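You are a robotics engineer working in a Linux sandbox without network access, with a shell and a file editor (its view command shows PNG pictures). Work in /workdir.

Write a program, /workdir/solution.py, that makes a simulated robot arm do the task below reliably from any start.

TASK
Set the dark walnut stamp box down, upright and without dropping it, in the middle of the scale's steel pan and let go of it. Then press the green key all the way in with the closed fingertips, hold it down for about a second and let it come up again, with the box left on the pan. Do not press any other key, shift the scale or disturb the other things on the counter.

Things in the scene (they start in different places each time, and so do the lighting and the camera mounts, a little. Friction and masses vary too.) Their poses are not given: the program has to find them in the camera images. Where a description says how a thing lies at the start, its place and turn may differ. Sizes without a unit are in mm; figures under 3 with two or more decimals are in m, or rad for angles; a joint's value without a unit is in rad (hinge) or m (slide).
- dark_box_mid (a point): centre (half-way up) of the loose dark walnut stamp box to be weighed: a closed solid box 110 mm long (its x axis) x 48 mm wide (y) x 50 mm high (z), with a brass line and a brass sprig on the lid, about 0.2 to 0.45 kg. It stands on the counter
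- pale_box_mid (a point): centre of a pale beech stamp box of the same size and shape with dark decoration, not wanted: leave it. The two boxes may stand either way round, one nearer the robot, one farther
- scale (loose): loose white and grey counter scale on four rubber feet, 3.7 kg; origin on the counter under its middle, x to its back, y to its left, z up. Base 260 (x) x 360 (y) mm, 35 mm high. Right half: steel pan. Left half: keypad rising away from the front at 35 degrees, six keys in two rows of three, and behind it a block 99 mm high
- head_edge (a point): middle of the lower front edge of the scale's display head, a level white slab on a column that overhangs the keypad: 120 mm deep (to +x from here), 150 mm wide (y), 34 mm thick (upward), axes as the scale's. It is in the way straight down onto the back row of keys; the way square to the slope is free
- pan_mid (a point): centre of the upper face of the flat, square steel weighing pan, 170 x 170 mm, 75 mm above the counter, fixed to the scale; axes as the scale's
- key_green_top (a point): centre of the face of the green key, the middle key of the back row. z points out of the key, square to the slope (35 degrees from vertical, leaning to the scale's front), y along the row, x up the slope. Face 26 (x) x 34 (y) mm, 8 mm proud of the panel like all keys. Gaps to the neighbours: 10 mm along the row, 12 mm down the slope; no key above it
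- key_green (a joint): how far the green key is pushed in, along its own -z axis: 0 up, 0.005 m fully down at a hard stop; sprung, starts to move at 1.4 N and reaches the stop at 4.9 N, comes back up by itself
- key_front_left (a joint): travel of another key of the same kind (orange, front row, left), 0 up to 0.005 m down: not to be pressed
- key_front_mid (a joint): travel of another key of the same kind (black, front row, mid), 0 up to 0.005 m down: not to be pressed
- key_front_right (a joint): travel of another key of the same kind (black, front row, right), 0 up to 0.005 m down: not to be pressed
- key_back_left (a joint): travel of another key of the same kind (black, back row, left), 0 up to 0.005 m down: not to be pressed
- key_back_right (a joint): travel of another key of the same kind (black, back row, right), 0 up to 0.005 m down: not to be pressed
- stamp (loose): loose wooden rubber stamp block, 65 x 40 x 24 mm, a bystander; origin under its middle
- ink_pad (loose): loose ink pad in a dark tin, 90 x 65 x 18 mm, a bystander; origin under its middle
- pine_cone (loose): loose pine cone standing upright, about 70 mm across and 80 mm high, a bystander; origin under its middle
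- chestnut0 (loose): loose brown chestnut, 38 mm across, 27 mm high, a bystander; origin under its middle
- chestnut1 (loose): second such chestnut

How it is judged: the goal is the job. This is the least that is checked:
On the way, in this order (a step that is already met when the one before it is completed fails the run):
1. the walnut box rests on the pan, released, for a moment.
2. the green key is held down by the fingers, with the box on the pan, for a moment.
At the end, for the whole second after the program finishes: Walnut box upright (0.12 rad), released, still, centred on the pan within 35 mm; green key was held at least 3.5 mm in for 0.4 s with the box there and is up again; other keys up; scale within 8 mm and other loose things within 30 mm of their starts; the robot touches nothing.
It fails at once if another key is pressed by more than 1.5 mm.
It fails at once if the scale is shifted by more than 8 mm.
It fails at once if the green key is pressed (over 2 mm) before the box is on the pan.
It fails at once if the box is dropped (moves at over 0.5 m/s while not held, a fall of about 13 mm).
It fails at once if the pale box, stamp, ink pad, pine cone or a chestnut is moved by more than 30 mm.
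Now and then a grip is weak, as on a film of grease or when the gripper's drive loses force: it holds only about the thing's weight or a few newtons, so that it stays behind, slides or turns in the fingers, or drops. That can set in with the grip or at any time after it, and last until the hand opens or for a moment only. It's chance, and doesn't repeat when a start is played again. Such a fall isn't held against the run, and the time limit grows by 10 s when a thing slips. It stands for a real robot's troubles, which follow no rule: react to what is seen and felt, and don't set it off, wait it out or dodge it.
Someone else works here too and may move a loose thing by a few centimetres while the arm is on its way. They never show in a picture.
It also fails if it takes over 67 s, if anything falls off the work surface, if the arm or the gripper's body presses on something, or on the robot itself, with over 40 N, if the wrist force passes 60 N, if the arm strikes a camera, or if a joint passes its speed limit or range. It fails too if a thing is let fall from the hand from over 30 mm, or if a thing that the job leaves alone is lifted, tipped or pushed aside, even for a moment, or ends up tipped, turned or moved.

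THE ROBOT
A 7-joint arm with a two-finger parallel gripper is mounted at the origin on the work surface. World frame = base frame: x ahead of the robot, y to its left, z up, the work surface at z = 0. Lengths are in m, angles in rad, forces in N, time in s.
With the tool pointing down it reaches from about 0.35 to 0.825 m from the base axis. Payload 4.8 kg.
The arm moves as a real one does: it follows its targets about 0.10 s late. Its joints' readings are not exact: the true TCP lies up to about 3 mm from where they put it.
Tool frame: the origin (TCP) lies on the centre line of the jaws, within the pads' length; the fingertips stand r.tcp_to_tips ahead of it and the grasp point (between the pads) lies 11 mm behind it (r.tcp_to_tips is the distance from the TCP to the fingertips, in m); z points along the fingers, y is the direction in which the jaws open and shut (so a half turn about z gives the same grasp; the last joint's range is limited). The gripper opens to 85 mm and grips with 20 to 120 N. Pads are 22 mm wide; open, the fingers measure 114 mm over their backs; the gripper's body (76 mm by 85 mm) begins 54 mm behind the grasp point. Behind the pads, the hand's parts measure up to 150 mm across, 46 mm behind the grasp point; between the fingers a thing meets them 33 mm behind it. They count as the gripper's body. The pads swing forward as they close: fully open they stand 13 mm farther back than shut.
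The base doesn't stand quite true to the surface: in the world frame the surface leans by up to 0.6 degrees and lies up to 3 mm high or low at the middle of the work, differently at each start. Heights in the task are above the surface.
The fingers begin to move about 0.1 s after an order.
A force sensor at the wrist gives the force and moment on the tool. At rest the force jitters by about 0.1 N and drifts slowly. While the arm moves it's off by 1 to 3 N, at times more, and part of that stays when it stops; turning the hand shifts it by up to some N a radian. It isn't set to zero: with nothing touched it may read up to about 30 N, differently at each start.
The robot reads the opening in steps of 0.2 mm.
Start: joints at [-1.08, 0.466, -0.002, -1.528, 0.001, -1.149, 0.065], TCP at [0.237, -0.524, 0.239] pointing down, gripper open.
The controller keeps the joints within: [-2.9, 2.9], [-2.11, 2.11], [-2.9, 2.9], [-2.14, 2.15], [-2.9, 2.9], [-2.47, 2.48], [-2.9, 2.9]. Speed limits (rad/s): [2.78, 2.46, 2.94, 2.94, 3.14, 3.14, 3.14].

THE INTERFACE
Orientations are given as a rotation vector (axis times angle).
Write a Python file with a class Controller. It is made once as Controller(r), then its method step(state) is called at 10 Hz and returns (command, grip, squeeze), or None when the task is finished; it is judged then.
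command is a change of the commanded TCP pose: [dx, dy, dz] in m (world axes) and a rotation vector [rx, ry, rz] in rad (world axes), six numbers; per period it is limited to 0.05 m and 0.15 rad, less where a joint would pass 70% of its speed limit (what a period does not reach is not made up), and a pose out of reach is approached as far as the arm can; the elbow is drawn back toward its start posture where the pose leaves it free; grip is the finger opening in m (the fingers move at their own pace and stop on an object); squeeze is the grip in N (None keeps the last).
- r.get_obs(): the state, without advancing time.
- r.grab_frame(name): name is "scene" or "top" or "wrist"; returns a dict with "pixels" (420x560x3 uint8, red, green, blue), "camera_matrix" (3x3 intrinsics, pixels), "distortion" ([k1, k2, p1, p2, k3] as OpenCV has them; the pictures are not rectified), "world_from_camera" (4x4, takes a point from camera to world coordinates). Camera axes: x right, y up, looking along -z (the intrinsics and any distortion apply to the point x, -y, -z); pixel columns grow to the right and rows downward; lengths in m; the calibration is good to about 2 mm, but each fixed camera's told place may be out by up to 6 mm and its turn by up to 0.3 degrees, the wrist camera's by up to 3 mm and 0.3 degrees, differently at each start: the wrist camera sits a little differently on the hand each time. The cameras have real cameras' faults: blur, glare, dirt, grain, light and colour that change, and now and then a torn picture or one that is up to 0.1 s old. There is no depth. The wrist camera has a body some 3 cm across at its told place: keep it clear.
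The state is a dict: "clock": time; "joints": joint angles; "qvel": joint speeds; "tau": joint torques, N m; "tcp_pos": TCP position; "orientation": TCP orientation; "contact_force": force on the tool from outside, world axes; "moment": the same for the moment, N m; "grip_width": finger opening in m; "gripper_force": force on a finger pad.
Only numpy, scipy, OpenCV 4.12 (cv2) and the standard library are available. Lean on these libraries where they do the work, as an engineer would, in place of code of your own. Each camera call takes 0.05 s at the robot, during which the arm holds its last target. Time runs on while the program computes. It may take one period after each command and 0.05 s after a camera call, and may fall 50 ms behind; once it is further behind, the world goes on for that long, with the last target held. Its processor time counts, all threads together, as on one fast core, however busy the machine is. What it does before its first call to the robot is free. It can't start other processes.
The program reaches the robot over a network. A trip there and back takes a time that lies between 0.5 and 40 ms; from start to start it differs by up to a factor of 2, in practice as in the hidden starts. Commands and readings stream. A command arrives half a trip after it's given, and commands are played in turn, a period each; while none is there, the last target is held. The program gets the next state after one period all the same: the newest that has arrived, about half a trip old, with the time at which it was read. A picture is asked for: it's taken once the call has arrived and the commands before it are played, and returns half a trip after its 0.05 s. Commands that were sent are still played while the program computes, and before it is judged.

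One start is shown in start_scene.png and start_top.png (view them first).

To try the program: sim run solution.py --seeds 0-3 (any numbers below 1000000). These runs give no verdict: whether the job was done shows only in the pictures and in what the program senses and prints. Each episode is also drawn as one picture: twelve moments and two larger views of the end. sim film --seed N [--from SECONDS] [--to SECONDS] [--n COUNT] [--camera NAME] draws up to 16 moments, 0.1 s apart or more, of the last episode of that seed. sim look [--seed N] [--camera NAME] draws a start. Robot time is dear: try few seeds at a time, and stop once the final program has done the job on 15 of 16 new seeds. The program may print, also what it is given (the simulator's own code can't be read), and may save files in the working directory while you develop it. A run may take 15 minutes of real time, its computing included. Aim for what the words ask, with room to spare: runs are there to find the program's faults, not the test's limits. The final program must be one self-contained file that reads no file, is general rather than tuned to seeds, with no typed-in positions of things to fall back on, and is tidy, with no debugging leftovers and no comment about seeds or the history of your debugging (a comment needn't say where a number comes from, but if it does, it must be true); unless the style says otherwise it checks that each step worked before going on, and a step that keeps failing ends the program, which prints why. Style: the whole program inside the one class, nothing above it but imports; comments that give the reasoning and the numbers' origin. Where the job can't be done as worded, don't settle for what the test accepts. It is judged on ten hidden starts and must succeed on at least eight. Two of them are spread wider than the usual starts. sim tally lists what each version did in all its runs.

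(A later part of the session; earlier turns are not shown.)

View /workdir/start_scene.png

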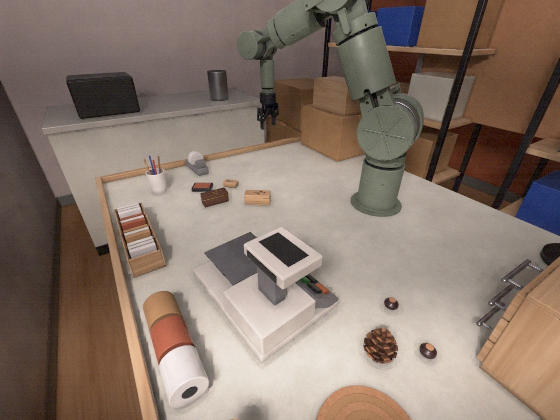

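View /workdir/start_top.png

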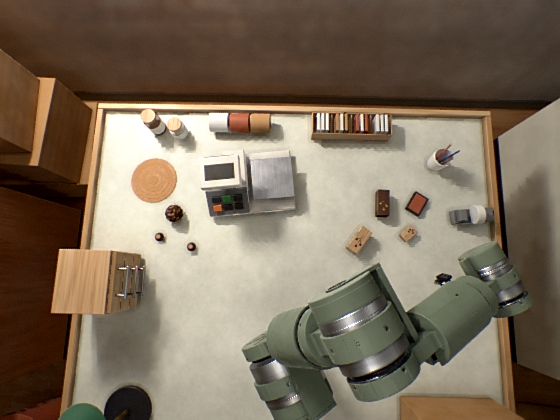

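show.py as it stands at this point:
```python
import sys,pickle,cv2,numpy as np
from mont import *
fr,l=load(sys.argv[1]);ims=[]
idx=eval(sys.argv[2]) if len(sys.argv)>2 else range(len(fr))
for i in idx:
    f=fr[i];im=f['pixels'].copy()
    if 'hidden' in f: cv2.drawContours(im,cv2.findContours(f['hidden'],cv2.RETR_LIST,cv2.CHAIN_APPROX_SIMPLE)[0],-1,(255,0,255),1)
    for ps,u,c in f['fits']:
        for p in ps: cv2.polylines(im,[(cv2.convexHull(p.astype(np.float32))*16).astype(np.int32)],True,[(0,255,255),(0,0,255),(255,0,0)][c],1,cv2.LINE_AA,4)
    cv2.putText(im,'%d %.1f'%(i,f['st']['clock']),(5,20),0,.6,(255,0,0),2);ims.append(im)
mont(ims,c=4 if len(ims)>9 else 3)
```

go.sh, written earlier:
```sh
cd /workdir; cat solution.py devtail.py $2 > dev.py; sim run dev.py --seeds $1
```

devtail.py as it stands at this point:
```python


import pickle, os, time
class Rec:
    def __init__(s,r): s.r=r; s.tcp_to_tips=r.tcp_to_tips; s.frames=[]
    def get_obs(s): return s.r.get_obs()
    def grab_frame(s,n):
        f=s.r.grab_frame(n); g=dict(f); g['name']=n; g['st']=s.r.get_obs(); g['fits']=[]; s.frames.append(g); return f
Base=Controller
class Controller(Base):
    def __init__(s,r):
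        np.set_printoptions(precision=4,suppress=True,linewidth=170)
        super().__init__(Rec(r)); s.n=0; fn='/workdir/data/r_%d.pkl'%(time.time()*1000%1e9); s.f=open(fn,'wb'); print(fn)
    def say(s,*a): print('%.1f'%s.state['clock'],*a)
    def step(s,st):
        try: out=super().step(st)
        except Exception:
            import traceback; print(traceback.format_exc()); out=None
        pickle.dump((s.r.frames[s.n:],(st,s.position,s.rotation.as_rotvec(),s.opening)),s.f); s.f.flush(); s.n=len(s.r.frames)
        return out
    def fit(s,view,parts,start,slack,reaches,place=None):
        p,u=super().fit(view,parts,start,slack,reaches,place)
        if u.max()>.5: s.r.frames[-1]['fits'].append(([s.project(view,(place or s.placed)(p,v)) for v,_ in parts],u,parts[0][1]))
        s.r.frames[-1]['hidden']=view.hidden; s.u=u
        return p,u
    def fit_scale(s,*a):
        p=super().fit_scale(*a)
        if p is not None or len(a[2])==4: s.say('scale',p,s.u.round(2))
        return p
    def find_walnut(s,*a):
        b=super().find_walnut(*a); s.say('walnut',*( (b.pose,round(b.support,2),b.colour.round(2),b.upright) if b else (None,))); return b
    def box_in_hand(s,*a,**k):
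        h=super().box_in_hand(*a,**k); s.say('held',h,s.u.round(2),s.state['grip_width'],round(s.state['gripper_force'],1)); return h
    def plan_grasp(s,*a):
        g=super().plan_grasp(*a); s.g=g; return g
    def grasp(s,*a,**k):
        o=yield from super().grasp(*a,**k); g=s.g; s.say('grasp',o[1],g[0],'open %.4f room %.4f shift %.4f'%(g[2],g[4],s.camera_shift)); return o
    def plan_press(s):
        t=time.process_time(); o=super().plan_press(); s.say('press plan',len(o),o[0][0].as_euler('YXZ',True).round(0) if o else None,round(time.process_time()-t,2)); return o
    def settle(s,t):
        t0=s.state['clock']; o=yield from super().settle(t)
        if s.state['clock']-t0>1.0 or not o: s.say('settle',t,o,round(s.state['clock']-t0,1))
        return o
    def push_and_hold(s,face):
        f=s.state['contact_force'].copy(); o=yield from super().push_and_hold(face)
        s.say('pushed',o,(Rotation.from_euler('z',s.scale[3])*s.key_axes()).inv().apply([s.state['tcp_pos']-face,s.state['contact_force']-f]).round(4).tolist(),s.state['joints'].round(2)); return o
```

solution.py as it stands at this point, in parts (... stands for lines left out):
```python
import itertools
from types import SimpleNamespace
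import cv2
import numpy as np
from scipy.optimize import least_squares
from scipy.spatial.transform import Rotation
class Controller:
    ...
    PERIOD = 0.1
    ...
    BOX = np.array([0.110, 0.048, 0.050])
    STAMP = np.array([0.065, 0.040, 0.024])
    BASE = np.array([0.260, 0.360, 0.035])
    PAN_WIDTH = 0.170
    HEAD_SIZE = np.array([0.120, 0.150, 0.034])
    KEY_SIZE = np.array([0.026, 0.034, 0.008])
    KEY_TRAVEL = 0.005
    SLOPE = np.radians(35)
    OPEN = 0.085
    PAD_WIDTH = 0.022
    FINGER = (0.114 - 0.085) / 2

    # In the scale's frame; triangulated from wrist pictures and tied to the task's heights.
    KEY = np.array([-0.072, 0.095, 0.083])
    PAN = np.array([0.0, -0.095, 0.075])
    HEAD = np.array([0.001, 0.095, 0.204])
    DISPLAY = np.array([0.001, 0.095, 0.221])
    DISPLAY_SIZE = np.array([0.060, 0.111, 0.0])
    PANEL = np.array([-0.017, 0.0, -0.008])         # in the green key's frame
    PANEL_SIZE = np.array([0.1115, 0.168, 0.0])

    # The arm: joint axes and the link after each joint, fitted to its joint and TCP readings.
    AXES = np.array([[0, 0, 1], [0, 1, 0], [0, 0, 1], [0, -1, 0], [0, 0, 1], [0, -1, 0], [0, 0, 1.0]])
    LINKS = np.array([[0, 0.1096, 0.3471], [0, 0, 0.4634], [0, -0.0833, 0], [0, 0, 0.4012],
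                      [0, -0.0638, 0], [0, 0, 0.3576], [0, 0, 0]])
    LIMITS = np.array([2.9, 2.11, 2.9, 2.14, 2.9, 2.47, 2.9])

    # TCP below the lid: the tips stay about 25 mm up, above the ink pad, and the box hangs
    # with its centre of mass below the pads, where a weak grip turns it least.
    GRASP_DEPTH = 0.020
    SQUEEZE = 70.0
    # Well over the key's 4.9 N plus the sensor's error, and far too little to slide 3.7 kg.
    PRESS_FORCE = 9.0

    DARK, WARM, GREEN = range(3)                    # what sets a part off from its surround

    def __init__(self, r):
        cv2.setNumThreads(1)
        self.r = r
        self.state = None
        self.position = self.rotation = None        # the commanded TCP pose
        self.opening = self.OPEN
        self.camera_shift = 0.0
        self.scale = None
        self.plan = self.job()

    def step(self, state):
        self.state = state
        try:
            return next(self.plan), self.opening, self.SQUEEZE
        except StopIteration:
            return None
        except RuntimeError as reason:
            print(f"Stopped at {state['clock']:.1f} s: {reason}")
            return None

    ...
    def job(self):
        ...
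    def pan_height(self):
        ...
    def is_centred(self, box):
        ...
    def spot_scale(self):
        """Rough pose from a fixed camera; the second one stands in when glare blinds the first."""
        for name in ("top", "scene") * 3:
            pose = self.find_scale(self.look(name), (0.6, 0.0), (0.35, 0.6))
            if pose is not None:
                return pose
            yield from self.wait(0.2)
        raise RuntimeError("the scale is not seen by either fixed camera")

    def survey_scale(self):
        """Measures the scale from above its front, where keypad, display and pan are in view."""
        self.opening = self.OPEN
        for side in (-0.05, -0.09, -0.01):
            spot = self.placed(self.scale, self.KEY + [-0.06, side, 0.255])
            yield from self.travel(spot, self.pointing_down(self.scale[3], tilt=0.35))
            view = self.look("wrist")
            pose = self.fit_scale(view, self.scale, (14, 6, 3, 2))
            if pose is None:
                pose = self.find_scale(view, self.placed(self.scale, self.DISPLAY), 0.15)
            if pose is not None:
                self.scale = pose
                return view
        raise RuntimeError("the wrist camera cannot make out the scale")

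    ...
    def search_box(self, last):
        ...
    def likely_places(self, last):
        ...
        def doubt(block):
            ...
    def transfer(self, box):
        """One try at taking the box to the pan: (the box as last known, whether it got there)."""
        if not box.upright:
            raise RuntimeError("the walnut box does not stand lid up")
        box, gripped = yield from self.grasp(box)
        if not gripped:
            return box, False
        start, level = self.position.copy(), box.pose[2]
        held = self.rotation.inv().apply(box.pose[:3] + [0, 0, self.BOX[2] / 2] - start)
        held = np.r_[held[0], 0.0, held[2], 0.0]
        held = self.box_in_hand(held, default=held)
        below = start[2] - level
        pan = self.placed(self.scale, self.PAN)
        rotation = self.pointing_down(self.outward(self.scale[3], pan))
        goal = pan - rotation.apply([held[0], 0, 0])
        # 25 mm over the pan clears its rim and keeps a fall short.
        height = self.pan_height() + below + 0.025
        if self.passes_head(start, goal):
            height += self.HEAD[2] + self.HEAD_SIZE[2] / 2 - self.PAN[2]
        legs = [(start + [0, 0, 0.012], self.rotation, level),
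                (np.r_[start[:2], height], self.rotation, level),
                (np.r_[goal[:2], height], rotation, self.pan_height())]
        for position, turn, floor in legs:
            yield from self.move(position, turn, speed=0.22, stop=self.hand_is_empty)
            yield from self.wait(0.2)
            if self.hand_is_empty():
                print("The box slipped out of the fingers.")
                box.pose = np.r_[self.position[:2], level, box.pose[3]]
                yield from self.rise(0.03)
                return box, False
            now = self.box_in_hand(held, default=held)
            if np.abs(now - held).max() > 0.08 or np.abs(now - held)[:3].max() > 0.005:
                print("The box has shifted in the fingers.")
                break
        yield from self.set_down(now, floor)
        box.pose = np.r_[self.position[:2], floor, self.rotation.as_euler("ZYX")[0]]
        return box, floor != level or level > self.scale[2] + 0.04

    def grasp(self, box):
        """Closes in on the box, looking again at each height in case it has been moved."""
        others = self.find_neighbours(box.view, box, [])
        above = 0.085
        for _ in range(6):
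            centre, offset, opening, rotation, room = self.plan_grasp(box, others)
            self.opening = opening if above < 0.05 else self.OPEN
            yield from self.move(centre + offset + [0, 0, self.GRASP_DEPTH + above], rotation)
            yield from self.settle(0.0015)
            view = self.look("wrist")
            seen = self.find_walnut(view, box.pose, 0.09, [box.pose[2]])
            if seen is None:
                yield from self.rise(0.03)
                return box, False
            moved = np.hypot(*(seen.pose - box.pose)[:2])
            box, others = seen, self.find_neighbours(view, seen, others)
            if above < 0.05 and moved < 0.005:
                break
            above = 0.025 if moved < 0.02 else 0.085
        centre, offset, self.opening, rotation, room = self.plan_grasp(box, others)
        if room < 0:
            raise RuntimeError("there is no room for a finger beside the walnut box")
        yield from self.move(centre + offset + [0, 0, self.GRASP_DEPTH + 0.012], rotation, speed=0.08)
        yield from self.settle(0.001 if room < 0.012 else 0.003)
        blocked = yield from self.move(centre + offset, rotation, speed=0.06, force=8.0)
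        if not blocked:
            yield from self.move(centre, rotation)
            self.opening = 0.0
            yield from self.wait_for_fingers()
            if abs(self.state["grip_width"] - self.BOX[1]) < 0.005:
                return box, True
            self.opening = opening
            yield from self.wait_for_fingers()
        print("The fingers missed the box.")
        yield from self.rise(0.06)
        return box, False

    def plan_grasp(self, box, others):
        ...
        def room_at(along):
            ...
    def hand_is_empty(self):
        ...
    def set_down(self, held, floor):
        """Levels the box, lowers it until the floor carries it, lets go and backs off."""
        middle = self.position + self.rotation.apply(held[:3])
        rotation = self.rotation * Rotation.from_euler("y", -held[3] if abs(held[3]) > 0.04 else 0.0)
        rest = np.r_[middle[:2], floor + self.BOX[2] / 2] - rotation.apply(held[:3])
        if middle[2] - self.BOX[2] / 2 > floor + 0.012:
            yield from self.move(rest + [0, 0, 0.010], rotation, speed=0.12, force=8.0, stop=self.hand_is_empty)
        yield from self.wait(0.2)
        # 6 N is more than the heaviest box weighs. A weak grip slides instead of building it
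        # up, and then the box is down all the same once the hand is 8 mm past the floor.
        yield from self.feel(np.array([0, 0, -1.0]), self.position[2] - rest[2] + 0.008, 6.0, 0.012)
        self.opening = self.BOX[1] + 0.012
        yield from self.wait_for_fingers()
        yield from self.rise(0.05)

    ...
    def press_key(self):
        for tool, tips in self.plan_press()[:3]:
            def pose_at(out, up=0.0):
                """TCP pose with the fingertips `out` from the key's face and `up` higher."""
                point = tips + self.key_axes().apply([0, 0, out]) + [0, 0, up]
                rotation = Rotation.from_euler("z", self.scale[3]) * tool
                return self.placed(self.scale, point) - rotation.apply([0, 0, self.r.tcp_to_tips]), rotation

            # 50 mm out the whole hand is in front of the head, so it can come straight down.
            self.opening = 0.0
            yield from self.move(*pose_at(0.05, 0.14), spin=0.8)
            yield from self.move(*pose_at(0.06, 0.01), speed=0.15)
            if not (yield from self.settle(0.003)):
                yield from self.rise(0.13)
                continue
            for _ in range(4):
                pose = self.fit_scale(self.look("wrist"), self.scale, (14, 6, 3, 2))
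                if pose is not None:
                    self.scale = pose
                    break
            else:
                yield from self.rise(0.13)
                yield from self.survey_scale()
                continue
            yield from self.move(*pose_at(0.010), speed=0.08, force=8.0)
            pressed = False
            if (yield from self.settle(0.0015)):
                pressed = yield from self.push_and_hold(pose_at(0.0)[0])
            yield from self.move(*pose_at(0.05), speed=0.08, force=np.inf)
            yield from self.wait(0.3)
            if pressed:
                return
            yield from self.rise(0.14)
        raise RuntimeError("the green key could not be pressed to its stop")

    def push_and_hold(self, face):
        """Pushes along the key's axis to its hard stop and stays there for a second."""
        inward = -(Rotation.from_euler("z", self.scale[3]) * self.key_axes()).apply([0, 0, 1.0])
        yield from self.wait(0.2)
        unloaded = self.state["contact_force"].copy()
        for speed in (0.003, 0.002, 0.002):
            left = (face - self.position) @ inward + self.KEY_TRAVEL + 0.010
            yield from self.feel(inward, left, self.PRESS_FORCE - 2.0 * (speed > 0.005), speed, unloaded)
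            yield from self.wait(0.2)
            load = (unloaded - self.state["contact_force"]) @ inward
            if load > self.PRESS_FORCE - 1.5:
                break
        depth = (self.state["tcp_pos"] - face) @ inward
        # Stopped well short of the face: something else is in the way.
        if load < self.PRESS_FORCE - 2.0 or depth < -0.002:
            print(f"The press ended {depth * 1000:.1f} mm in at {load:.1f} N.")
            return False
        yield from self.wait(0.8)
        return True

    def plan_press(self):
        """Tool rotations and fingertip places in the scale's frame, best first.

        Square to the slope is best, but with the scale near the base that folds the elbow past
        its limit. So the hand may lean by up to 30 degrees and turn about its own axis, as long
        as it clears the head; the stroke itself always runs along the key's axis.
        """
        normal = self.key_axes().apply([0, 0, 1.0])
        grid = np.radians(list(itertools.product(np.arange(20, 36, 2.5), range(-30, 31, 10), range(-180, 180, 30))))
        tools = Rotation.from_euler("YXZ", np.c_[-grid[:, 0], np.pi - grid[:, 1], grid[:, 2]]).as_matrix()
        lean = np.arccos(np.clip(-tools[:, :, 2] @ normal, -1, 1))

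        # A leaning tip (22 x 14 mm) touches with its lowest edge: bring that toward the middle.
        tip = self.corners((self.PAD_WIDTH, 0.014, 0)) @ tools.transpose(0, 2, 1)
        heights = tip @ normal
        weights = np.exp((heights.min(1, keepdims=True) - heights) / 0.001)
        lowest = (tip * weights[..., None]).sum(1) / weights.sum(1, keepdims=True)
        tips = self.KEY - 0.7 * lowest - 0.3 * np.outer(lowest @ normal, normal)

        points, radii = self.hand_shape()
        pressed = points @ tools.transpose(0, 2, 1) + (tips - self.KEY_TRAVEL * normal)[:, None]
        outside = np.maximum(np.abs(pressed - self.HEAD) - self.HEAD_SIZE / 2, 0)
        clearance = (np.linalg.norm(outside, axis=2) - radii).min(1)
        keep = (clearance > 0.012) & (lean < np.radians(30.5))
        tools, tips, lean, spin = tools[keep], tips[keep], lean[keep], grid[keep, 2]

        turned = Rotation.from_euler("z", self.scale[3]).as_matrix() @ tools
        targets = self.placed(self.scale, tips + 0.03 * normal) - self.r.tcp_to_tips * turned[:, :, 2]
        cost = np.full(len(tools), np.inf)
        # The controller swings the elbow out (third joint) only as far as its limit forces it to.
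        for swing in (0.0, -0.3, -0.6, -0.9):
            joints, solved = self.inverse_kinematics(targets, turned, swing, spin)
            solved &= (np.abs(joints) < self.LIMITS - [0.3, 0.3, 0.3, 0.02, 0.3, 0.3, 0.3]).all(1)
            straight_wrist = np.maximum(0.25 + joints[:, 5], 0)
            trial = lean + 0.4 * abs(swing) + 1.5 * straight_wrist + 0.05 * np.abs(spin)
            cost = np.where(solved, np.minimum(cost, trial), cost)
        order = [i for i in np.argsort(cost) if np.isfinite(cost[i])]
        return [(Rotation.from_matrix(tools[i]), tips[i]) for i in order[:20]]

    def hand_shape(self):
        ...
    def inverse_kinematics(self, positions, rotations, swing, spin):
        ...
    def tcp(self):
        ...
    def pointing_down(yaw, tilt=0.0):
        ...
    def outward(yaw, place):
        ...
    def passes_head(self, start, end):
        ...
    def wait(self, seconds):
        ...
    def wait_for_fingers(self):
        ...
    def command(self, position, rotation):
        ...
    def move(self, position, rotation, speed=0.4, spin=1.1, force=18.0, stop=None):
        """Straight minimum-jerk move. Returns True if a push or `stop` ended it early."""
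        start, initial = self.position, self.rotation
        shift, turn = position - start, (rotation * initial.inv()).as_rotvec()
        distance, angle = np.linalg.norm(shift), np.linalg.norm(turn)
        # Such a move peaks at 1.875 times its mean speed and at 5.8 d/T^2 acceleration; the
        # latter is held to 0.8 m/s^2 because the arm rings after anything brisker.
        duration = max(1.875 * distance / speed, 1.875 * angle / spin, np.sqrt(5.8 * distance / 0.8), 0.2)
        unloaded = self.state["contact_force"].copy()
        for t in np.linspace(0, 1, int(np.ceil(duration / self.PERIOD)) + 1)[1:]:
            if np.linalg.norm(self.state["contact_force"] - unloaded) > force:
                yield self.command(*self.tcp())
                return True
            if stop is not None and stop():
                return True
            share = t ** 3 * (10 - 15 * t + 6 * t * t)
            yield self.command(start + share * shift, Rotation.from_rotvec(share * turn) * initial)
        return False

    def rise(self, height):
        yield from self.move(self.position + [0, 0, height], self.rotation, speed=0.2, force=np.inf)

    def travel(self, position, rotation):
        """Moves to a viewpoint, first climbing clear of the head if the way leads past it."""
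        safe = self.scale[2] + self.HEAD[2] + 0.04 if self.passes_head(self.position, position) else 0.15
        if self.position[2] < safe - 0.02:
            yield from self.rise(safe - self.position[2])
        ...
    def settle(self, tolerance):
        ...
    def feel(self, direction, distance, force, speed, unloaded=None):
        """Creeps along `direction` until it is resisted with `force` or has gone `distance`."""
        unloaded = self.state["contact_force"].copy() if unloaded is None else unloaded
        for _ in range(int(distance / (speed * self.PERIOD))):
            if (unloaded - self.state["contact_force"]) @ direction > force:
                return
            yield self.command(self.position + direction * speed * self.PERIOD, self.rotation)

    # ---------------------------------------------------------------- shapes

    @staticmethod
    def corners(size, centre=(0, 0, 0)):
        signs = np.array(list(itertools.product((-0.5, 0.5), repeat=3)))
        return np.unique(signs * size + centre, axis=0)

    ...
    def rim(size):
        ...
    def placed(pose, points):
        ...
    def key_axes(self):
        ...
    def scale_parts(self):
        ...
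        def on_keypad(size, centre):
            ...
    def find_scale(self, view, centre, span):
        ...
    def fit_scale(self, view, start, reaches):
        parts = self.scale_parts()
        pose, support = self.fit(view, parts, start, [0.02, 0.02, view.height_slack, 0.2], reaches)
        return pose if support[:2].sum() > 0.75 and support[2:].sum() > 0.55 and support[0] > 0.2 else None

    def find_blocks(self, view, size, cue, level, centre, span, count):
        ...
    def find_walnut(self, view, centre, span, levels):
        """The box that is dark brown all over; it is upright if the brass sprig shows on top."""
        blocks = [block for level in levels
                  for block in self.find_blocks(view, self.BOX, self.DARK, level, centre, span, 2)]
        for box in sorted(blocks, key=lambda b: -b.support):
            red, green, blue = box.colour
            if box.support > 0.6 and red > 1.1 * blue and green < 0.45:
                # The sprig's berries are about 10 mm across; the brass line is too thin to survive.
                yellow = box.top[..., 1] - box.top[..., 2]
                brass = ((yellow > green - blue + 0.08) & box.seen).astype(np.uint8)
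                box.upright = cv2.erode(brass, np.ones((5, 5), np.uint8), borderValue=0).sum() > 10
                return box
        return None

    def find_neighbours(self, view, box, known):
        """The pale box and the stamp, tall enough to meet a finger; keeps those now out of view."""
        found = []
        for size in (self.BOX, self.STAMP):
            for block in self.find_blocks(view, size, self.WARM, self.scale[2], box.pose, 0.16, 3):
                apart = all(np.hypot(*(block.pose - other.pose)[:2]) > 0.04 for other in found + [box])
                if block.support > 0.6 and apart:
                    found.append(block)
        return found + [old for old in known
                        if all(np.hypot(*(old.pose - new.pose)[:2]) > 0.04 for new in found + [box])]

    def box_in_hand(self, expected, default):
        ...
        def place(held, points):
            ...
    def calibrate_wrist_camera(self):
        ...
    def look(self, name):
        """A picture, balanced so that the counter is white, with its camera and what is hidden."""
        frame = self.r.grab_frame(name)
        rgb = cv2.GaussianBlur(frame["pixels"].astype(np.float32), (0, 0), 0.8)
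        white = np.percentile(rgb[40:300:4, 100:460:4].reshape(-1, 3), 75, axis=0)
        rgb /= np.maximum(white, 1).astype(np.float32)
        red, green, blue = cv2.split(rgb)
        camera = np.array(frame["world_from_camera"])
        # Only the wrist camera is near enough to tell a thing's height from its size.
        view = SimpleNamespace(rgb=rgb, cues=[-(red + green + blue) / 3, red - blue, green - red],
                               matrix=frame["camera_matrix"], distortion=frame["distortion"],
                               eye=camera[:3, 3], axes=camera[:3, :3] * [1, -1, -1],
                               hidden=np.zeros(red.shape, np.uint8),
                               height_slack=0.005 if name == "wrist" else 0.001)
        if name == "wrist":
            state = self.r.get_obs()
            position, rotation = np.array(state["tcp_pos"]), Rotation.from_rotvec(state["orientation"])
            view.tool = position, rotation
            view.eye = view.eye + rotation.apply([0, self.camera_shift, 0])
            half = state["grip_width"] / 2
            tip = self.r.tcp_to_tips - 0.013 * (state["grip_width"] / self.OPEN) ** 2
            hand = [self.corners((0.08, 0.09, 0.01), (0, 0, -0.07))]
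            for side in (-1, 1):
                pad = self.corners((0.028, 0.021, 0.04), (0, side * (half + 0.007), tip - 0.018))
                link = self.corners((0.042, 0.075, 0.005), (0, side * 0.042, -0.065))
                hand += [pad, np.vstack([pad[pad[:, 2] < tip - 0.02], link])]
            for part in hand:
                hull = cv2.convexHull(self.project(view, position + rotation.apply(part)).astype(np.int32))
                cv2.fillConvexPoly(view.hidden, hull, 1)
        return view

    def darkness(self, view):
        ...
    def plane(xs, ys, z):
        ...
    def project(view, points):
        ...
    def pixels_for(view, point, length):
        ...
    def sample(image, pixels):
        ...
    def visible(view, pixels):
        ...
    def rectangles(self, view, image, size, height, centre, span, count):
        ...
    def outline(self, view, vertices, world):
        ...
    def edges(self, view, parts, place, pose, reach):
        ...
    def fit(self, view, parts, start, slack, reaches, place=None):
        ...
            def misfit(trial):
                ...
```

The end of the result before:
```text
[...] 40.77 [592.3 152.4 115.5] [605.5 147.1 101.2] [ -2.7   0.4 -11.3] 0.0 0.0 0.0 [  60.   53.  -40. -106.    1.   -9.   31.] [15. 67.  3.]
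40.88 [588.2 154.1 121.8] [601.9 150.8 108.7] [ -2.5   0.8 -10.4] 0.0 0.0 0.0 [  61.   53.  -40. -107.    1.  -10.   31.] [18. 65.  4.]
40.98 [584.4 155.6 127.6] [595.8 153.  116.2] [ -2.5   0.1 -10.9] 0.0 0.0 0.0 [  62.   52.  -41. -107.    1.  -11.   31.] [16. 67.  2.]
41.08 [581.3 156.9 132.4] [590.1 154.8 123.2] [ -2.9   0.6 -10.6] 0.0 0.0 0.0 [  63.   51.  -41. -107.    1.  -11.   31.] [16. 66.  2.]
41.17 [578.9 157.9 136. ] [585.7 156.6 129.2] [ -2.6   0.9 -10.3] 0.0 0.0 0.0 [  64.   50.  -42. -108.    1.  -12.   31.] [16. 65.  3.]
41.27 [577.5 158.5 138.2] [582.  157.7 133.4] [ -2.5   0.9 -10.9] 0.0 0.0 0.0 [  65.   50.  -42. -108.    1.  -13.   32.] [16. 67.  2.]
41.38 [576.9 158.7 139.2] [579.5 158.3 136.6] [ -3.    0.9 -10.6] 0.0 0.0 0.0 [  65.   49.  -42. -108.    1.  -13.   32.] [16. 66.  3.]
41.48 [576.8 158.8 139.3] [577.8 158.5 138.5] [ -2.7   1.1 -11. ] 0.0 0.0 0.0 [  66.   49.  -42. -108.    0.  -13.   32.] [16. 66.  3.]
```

```bash
cd /workdir; cat > ed.py <<'E'
class Ed:
    def __init__(s,fn='solution.py'): s.fn=fn; s.s=open(fn).read()
    def rep(s,a,b):
        assert s.s.count(a)==1,(s.s.count(a),a); s.s=s.s.replace(a,b)
    def span(s,a,b,new):
        assert s.s.count(a)==1,(s.s.count(a),a); i=s.s.index(a); j=s.s.index(b,i); s.s=s.s[:i]+new+s.s[j:]
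    def save(s): open(s.fn,'w').write(s.s)
E
python3 - <<'E'
from ed import Ed
e=Ed()
e.rep("0.095, 0.083])","0.095, 0.090])");e.rep("0.095, 0.204])","0.095, 0.211])");e.rep("0.095, 0.221])","0.095, 0.228])")
e.rep("triangulated from wrist pictures and tied to the task's heights.","measured in wrist pictures, the key's height also by touch.")
e.span("    SQUEEZE = 70.0","    DARK, WARM",'''    # The pads swing forward as they close and the arm is stiff (about 25 N/mm), so the grip is
    # light while the box touches anything: it slides in the pads before the force gets high.
    LIGHT_GRIP, FIRM_GRIP = 20.0, 50.0

''')
e.rep("        self.opening = self.OPEN\n        self.camera_shift","        self.opening, self.squeeze = self.OPEN, self.LIGHT_GRIP\n        self.camera_in_tool = None\n        self.camera_shift")
e.rep("return next(self.plan), self.opening, self.SQUEEZE","command = next(self.plan)\n            return command, self.opening, self.squeeze")
e.span("        legs = [(start","            if self.hand_is_empty():",'''        legs = [(start + [0, 0, 0.012], self.rotation, 0.04, 40.0, level),
                (np.r_[start[:2], height], self.rotation, 0.14, 10.0, level),
                (np.r_[goal[:2], height], rotation, 0.25, 10.0, self.pan_height())]
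        for position, turn, speed, force, floor in legs:
            yield from self.move(position, turn, speed=speed, force=force, stop=self.hand_is_empty)
            self.squeeze = self.FIRM_GRIP
            yield from self.wait(0.2)
''')
e.rep("box.pose = np.r_[self.position[:2], level, box.pose[3]]\n","box.pose = np.r_[self.position[:2], level, box.pose[3]]\n                self.squeeze = self.LIGHT_GRIP\n")
e.rep("rotation, speed=0.06, force=8.0)\n        if not blocked:\n            yield from self.move(centre, rotation)\n",
"rotation, speed=0.025 if room < 0.012 else 0.05,\n                                       force=6.0)\n        if not blocked:\n            yield from self.move(centre, rotation)\n            self.opening = self.BOX[1] + 0.004\n            yield from self.wait(0.2)\n")
e.span("        if middle[2] - self.BOX[2] / 2 > floor","        self.opening = self.BOX[1] + 0.012",'''        if middle[2] - self.BOX[2] / 2 > floor + 0.008:
            yield from self.move(rest + [0, 0, 0.006], rotation, speed=0.05, force=6.0, stop=self.hand_is_empty)
        self.squeeze = self.LIGHT_GRIP
        yield from self.wait(0.3)
        # The floor has the box once it takes 1.5 N, less than the lightest box weighs, twice
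        # running. At 5 mm/s the arm runs on by about 1 mm, which is then taken back.
        hanging, felt = self.state["contact_force"][2], 0
        while felt < 2 and self.position[2] > rest[2] - 0.012 and not self.hand_is_empty():
            yield self.command(self.position - [0, 0, 0.0005 * (felt == 0)], self.rotation)
            felt = felt + 1 if self.state["contact_force"][2] - hanging > 1.5 else 0
''')
e.rep("*pose_at(0.010), speed=0.08, force=8.0","*pose_at(0.007), speed=0.07, force=6.0")
e.span("        yield from self.wait(0.2)\n        unloaded = self.state[\"contact_force\"].copy()\n        for speed","    def plan_press",'''        unloaded = self.state["contact_force"].copy()
        held = 0
        for _ in range(90):
            load = (unloaded - self.state["contact_force"]) @ inward
            depth = (self.state["tcp_pos"] - face) @ inward
            # 8 N is the spring's full 4.9 N plus the sensor's 3 N error: only the stop gives that.
            held = held + 1 if load > 8.0 else 0
            # The face is known to about 3 mm, so a stop outside this range is not the key's.
            if (held and depth < -0.001) or depth > self.KEY_TRAVEL + 0.008:
                break
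            if held * self.PERIOD >= 1.0:
                return True
            # The spring announces the stop: slow down as it loads, then keep 11 to 15 N, which
            # is far too little to slide the 3.7 kg scale.
            speed = np.interp(load, [1.5, 3.5, 5.0, 11.0, 15.0, 30.0], [0.006, 0.002, 0.001, 0.0, 0.0, -0.002])
            yield self.command(self.position + inward * speed * self.PERIOD, self.rotation)
        print(f"The press ended {depth * 1000:.1f} mm in at {load:.1f} N.")
        return False

''')
e.span("    def feel(","    # ---------------------------------------------------------------- shapes","")
e.rep("return pose if support[:2].sum() > 0.75 and support[2:].sum() > 0.55 and support[0] > 0.2 else None","return pose if support[0] > 0.25 and support[:2].sum() > 0.75 and support.sum() > 1.5 else None")
e.span('        """The box that is dark brown','        blocks = [block for level','        """The walnut box, told by its brass sprig or, when that is not on top, by being dark."""\n')
e.span("            red, green, blue = box.colour","    def find_neighbours",'''            red, green, blue = box.colour
            if box.support < 0.6 or red < 1.1 * blue or green > 0.65:
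                continue
            # The sprigs' berries are about 10 mm across; grain and brass line are much thinner.
            brass = (box.top[..., 1] - box.top[..., 2] > green - blue + 0.08) & (box.top[..., 1] > 1.15 * green)
            inked = box.top[..., 1] < 0.6 * green
            brass, inked = (cv2.erode((mask & box.seen).astype(np.uint8), np.ones((5, 5), np.uint8),
                                      borderValue=0).sum() > 8 for mask in (brass, inked))
            if brass or (green < 0.47 and not inked):
                box.upright = brass
                return box
        return None

''')
e.span("            hand = [self.corners((0.08","        return view",'''            view.hidden[390:] = 1                   # the palm
            for side in (-1, 1):
                pad = self.corners((0.024, 0.017, 0.04), (0, side * (half + 0.0075), tip - 0.019))
                links = [[0.014, side * 0.075, -0.045], [-0.02, side * 0.075, -0.06], [0, side * 0.25 * half, -0.062]]
                for part in (pad, np.vstack([pad[pad[:, 2] < tip - 0.02], links])):
                    hull = cv2.convexHull(self.project(view, position + rotation.apply(part)).astype(np.int32))
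                    cv2.fillConvexPoly(view.hidden, hull, 1)
''')
e.save()
e=Ed('devtail.py')
e.rep("    def plan_press(s):","""    def set_down(s,held,floor):
        s.say('set_down floor %.4f'%floor); n=0; g=super().set_down(held,floor); f0=s.state['contact_force'][2]; m=0
        for c in g:
            m=max(m,s.state['contact_force'][2]-f0)
            if s.opening>0 and not n: n=1; p,r=s.tcp(); s.say('release: bottom %.4f dF %.1f'%((p+r.apply(held[:3]))[2]-.025,m))
            yield c
    def plan_press(s):""")
e.rep("o[0][0].as_euler('YXZ',True).round(0) if o else None","o[0][0].as_matrix()[:,[0,2]].T.round(2).tolist() if o else None")
e.save()
E
sh go.sh 8,11 | tee o.txt; python3 show.py $(grep -o '/workdir/data.*pkl' o.txt | head -1)
```

View /workdir/m.png

```text
seed 8: stopped at 25.43 s: the force at the wrist passed 60 N (25.43 s, 1.35 s of it while the program computed)
  peaks (forces smoothed over 0.04 s; joint_speed as a share of its limit): {'wrist_N': 64.52, 'joint_speed': 0.51}; upsets: ['dark_box was moved 16 mm at 8.7 s']
  printed:
    /workdir/data/r_214491963.pkl
    0.0 scale [ 0.5955  0.2026 -0.0001  0.1273] [1.   1.   0.77 1.  ]
    4.3 scale [ 0.5969  0.2075 -0.0032  0.1165] [0.69 0.47 0.56 1.  ]
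    8.1 walnut [ 0.5521 -0.4122 -0.0028 -0.2023] 0.97 [0.48 0.36 0.32] True
    9.7 walnut [ 0.5604 -0.399  -0.0035 -0.2063] 0.76 [0.5  0.38 0.34] True
    11.4 walnut [ 0.5573 -0.3987 -0.0059 -0.2066] 0.63 [0.51 0.41 0.36] True
    15.5 grasp True [ 0.5573 -0.3987  0.0241] open 0.0626 room 0.0092 shift 0.0013
    15.5 held [0.0044 0.001  0.0047 0.0225] [0.51] 0.047874 21.7
    16.4 held [ 0.0026  0.0003 -0.0106 -0.5654] [0.79] 0.0474 58.7
    The box has shifted in the fingers.
    16.4 set_down floor -0.0059
    17.6 release: bottom 0.0106 dF 6.7
    20.9 walnut [ 0.5684 -0.3976 -0.007  -0.1991] 0.89 [0.46 0.35 0.31] True
    22.4 walnut [ 0.5671 -0.3971 -0.0061 -0.1963] 0.74 [0.49 0.37 0.33] True
    23.8 walnut [ 0.5664 -0.397  -0.0053 -0.1971] 0.69 [0.51 0.4  0.36] True
seed 11: stopped at 27.75 s: the force at the wrist passed 60 N (27.75 s, 1.2 s of it while the program computed)
  peaks (forces smoothed over 0.04 s; joint_speed as a share of its limit): {'wrist_N': 60.57, 'joint_speed': 0.72}
  printed:
    /workdir/data/r_214491916.pkl
    0.0 scale [ 0.5628  0.1913 -0.0001  0.0479] [1.   1.   0.86 1.  ]
    4.2 scale [ 0.5708  0.1922 -0.01    0.0401] [1.   0.93 0.56 1.  ]
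    8.2 walnut [ 0.2893 -0.3468 -0.0144 -0.7038] 0.7 [0.47 0.39 0.35] True
    10.6 settle 0.0015 True 1.4
    10.6 walnut [ 0.2885 -0.3464 -0.013  -0.7082] 0.7 [0.46 0.38 0.34] True
    11.9 walnut [ 0.2871 -0.3456 -0.0125 -0.7079] 0.68 [0.43 0.34 0.3 ] True
    14.8 grasp True [ 0.2871 -0.3456  0.0175] open 0.0680 room 0.4199 shift -0.0004
    14.8 held [ 0.0013  0.0003  0.0184 -0.0265] [0.17] 0.047874 19.9
    15.7 held [-0.001  -0.0005  0.0234 -0.1179] [0.5] 0.0474 59.0
    The box has shifted in the fingers.
    15.7 set_down floor -0.0125
    17.4 release: bottom -0.0238 dF 0.0
    20.5 walnut [ 0.2897 -0.3523 -0.0083 -0.7084] 0.98 [0.49 0.42 0.39] True
    22.1 walnut [ 0.2853 -0.3503 -0.015  -0.7081] 0.7 [0.46 0.38 0.35] True
    23.4 walnut [ 0.2855 -0.3501 -0.0118 -0.706 ] 0.66 [0.42 0.34 0.3 ] True
    26.2 grasp True [ 0.2855 -0.3501  0.0182] open 0.0680 room 0.4244 shift -0.0004
    26.2 held [ 0.0004  0.0022  0.0015 -0.1378] [1.] 0.047874 20.0
    27.1 held [ 0.0043  0.0001 -0.0042 -0.0957] [0.98] 0.0474 59.3
    The box has shifted in the fingers.
    27.1 set_down floor -0.0118
seed 8 drawn, picture: /workdir/pics/film_6_8.png
seed 11 drawn, picture: /workdir/pics/film_6_11.png
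2 run
```

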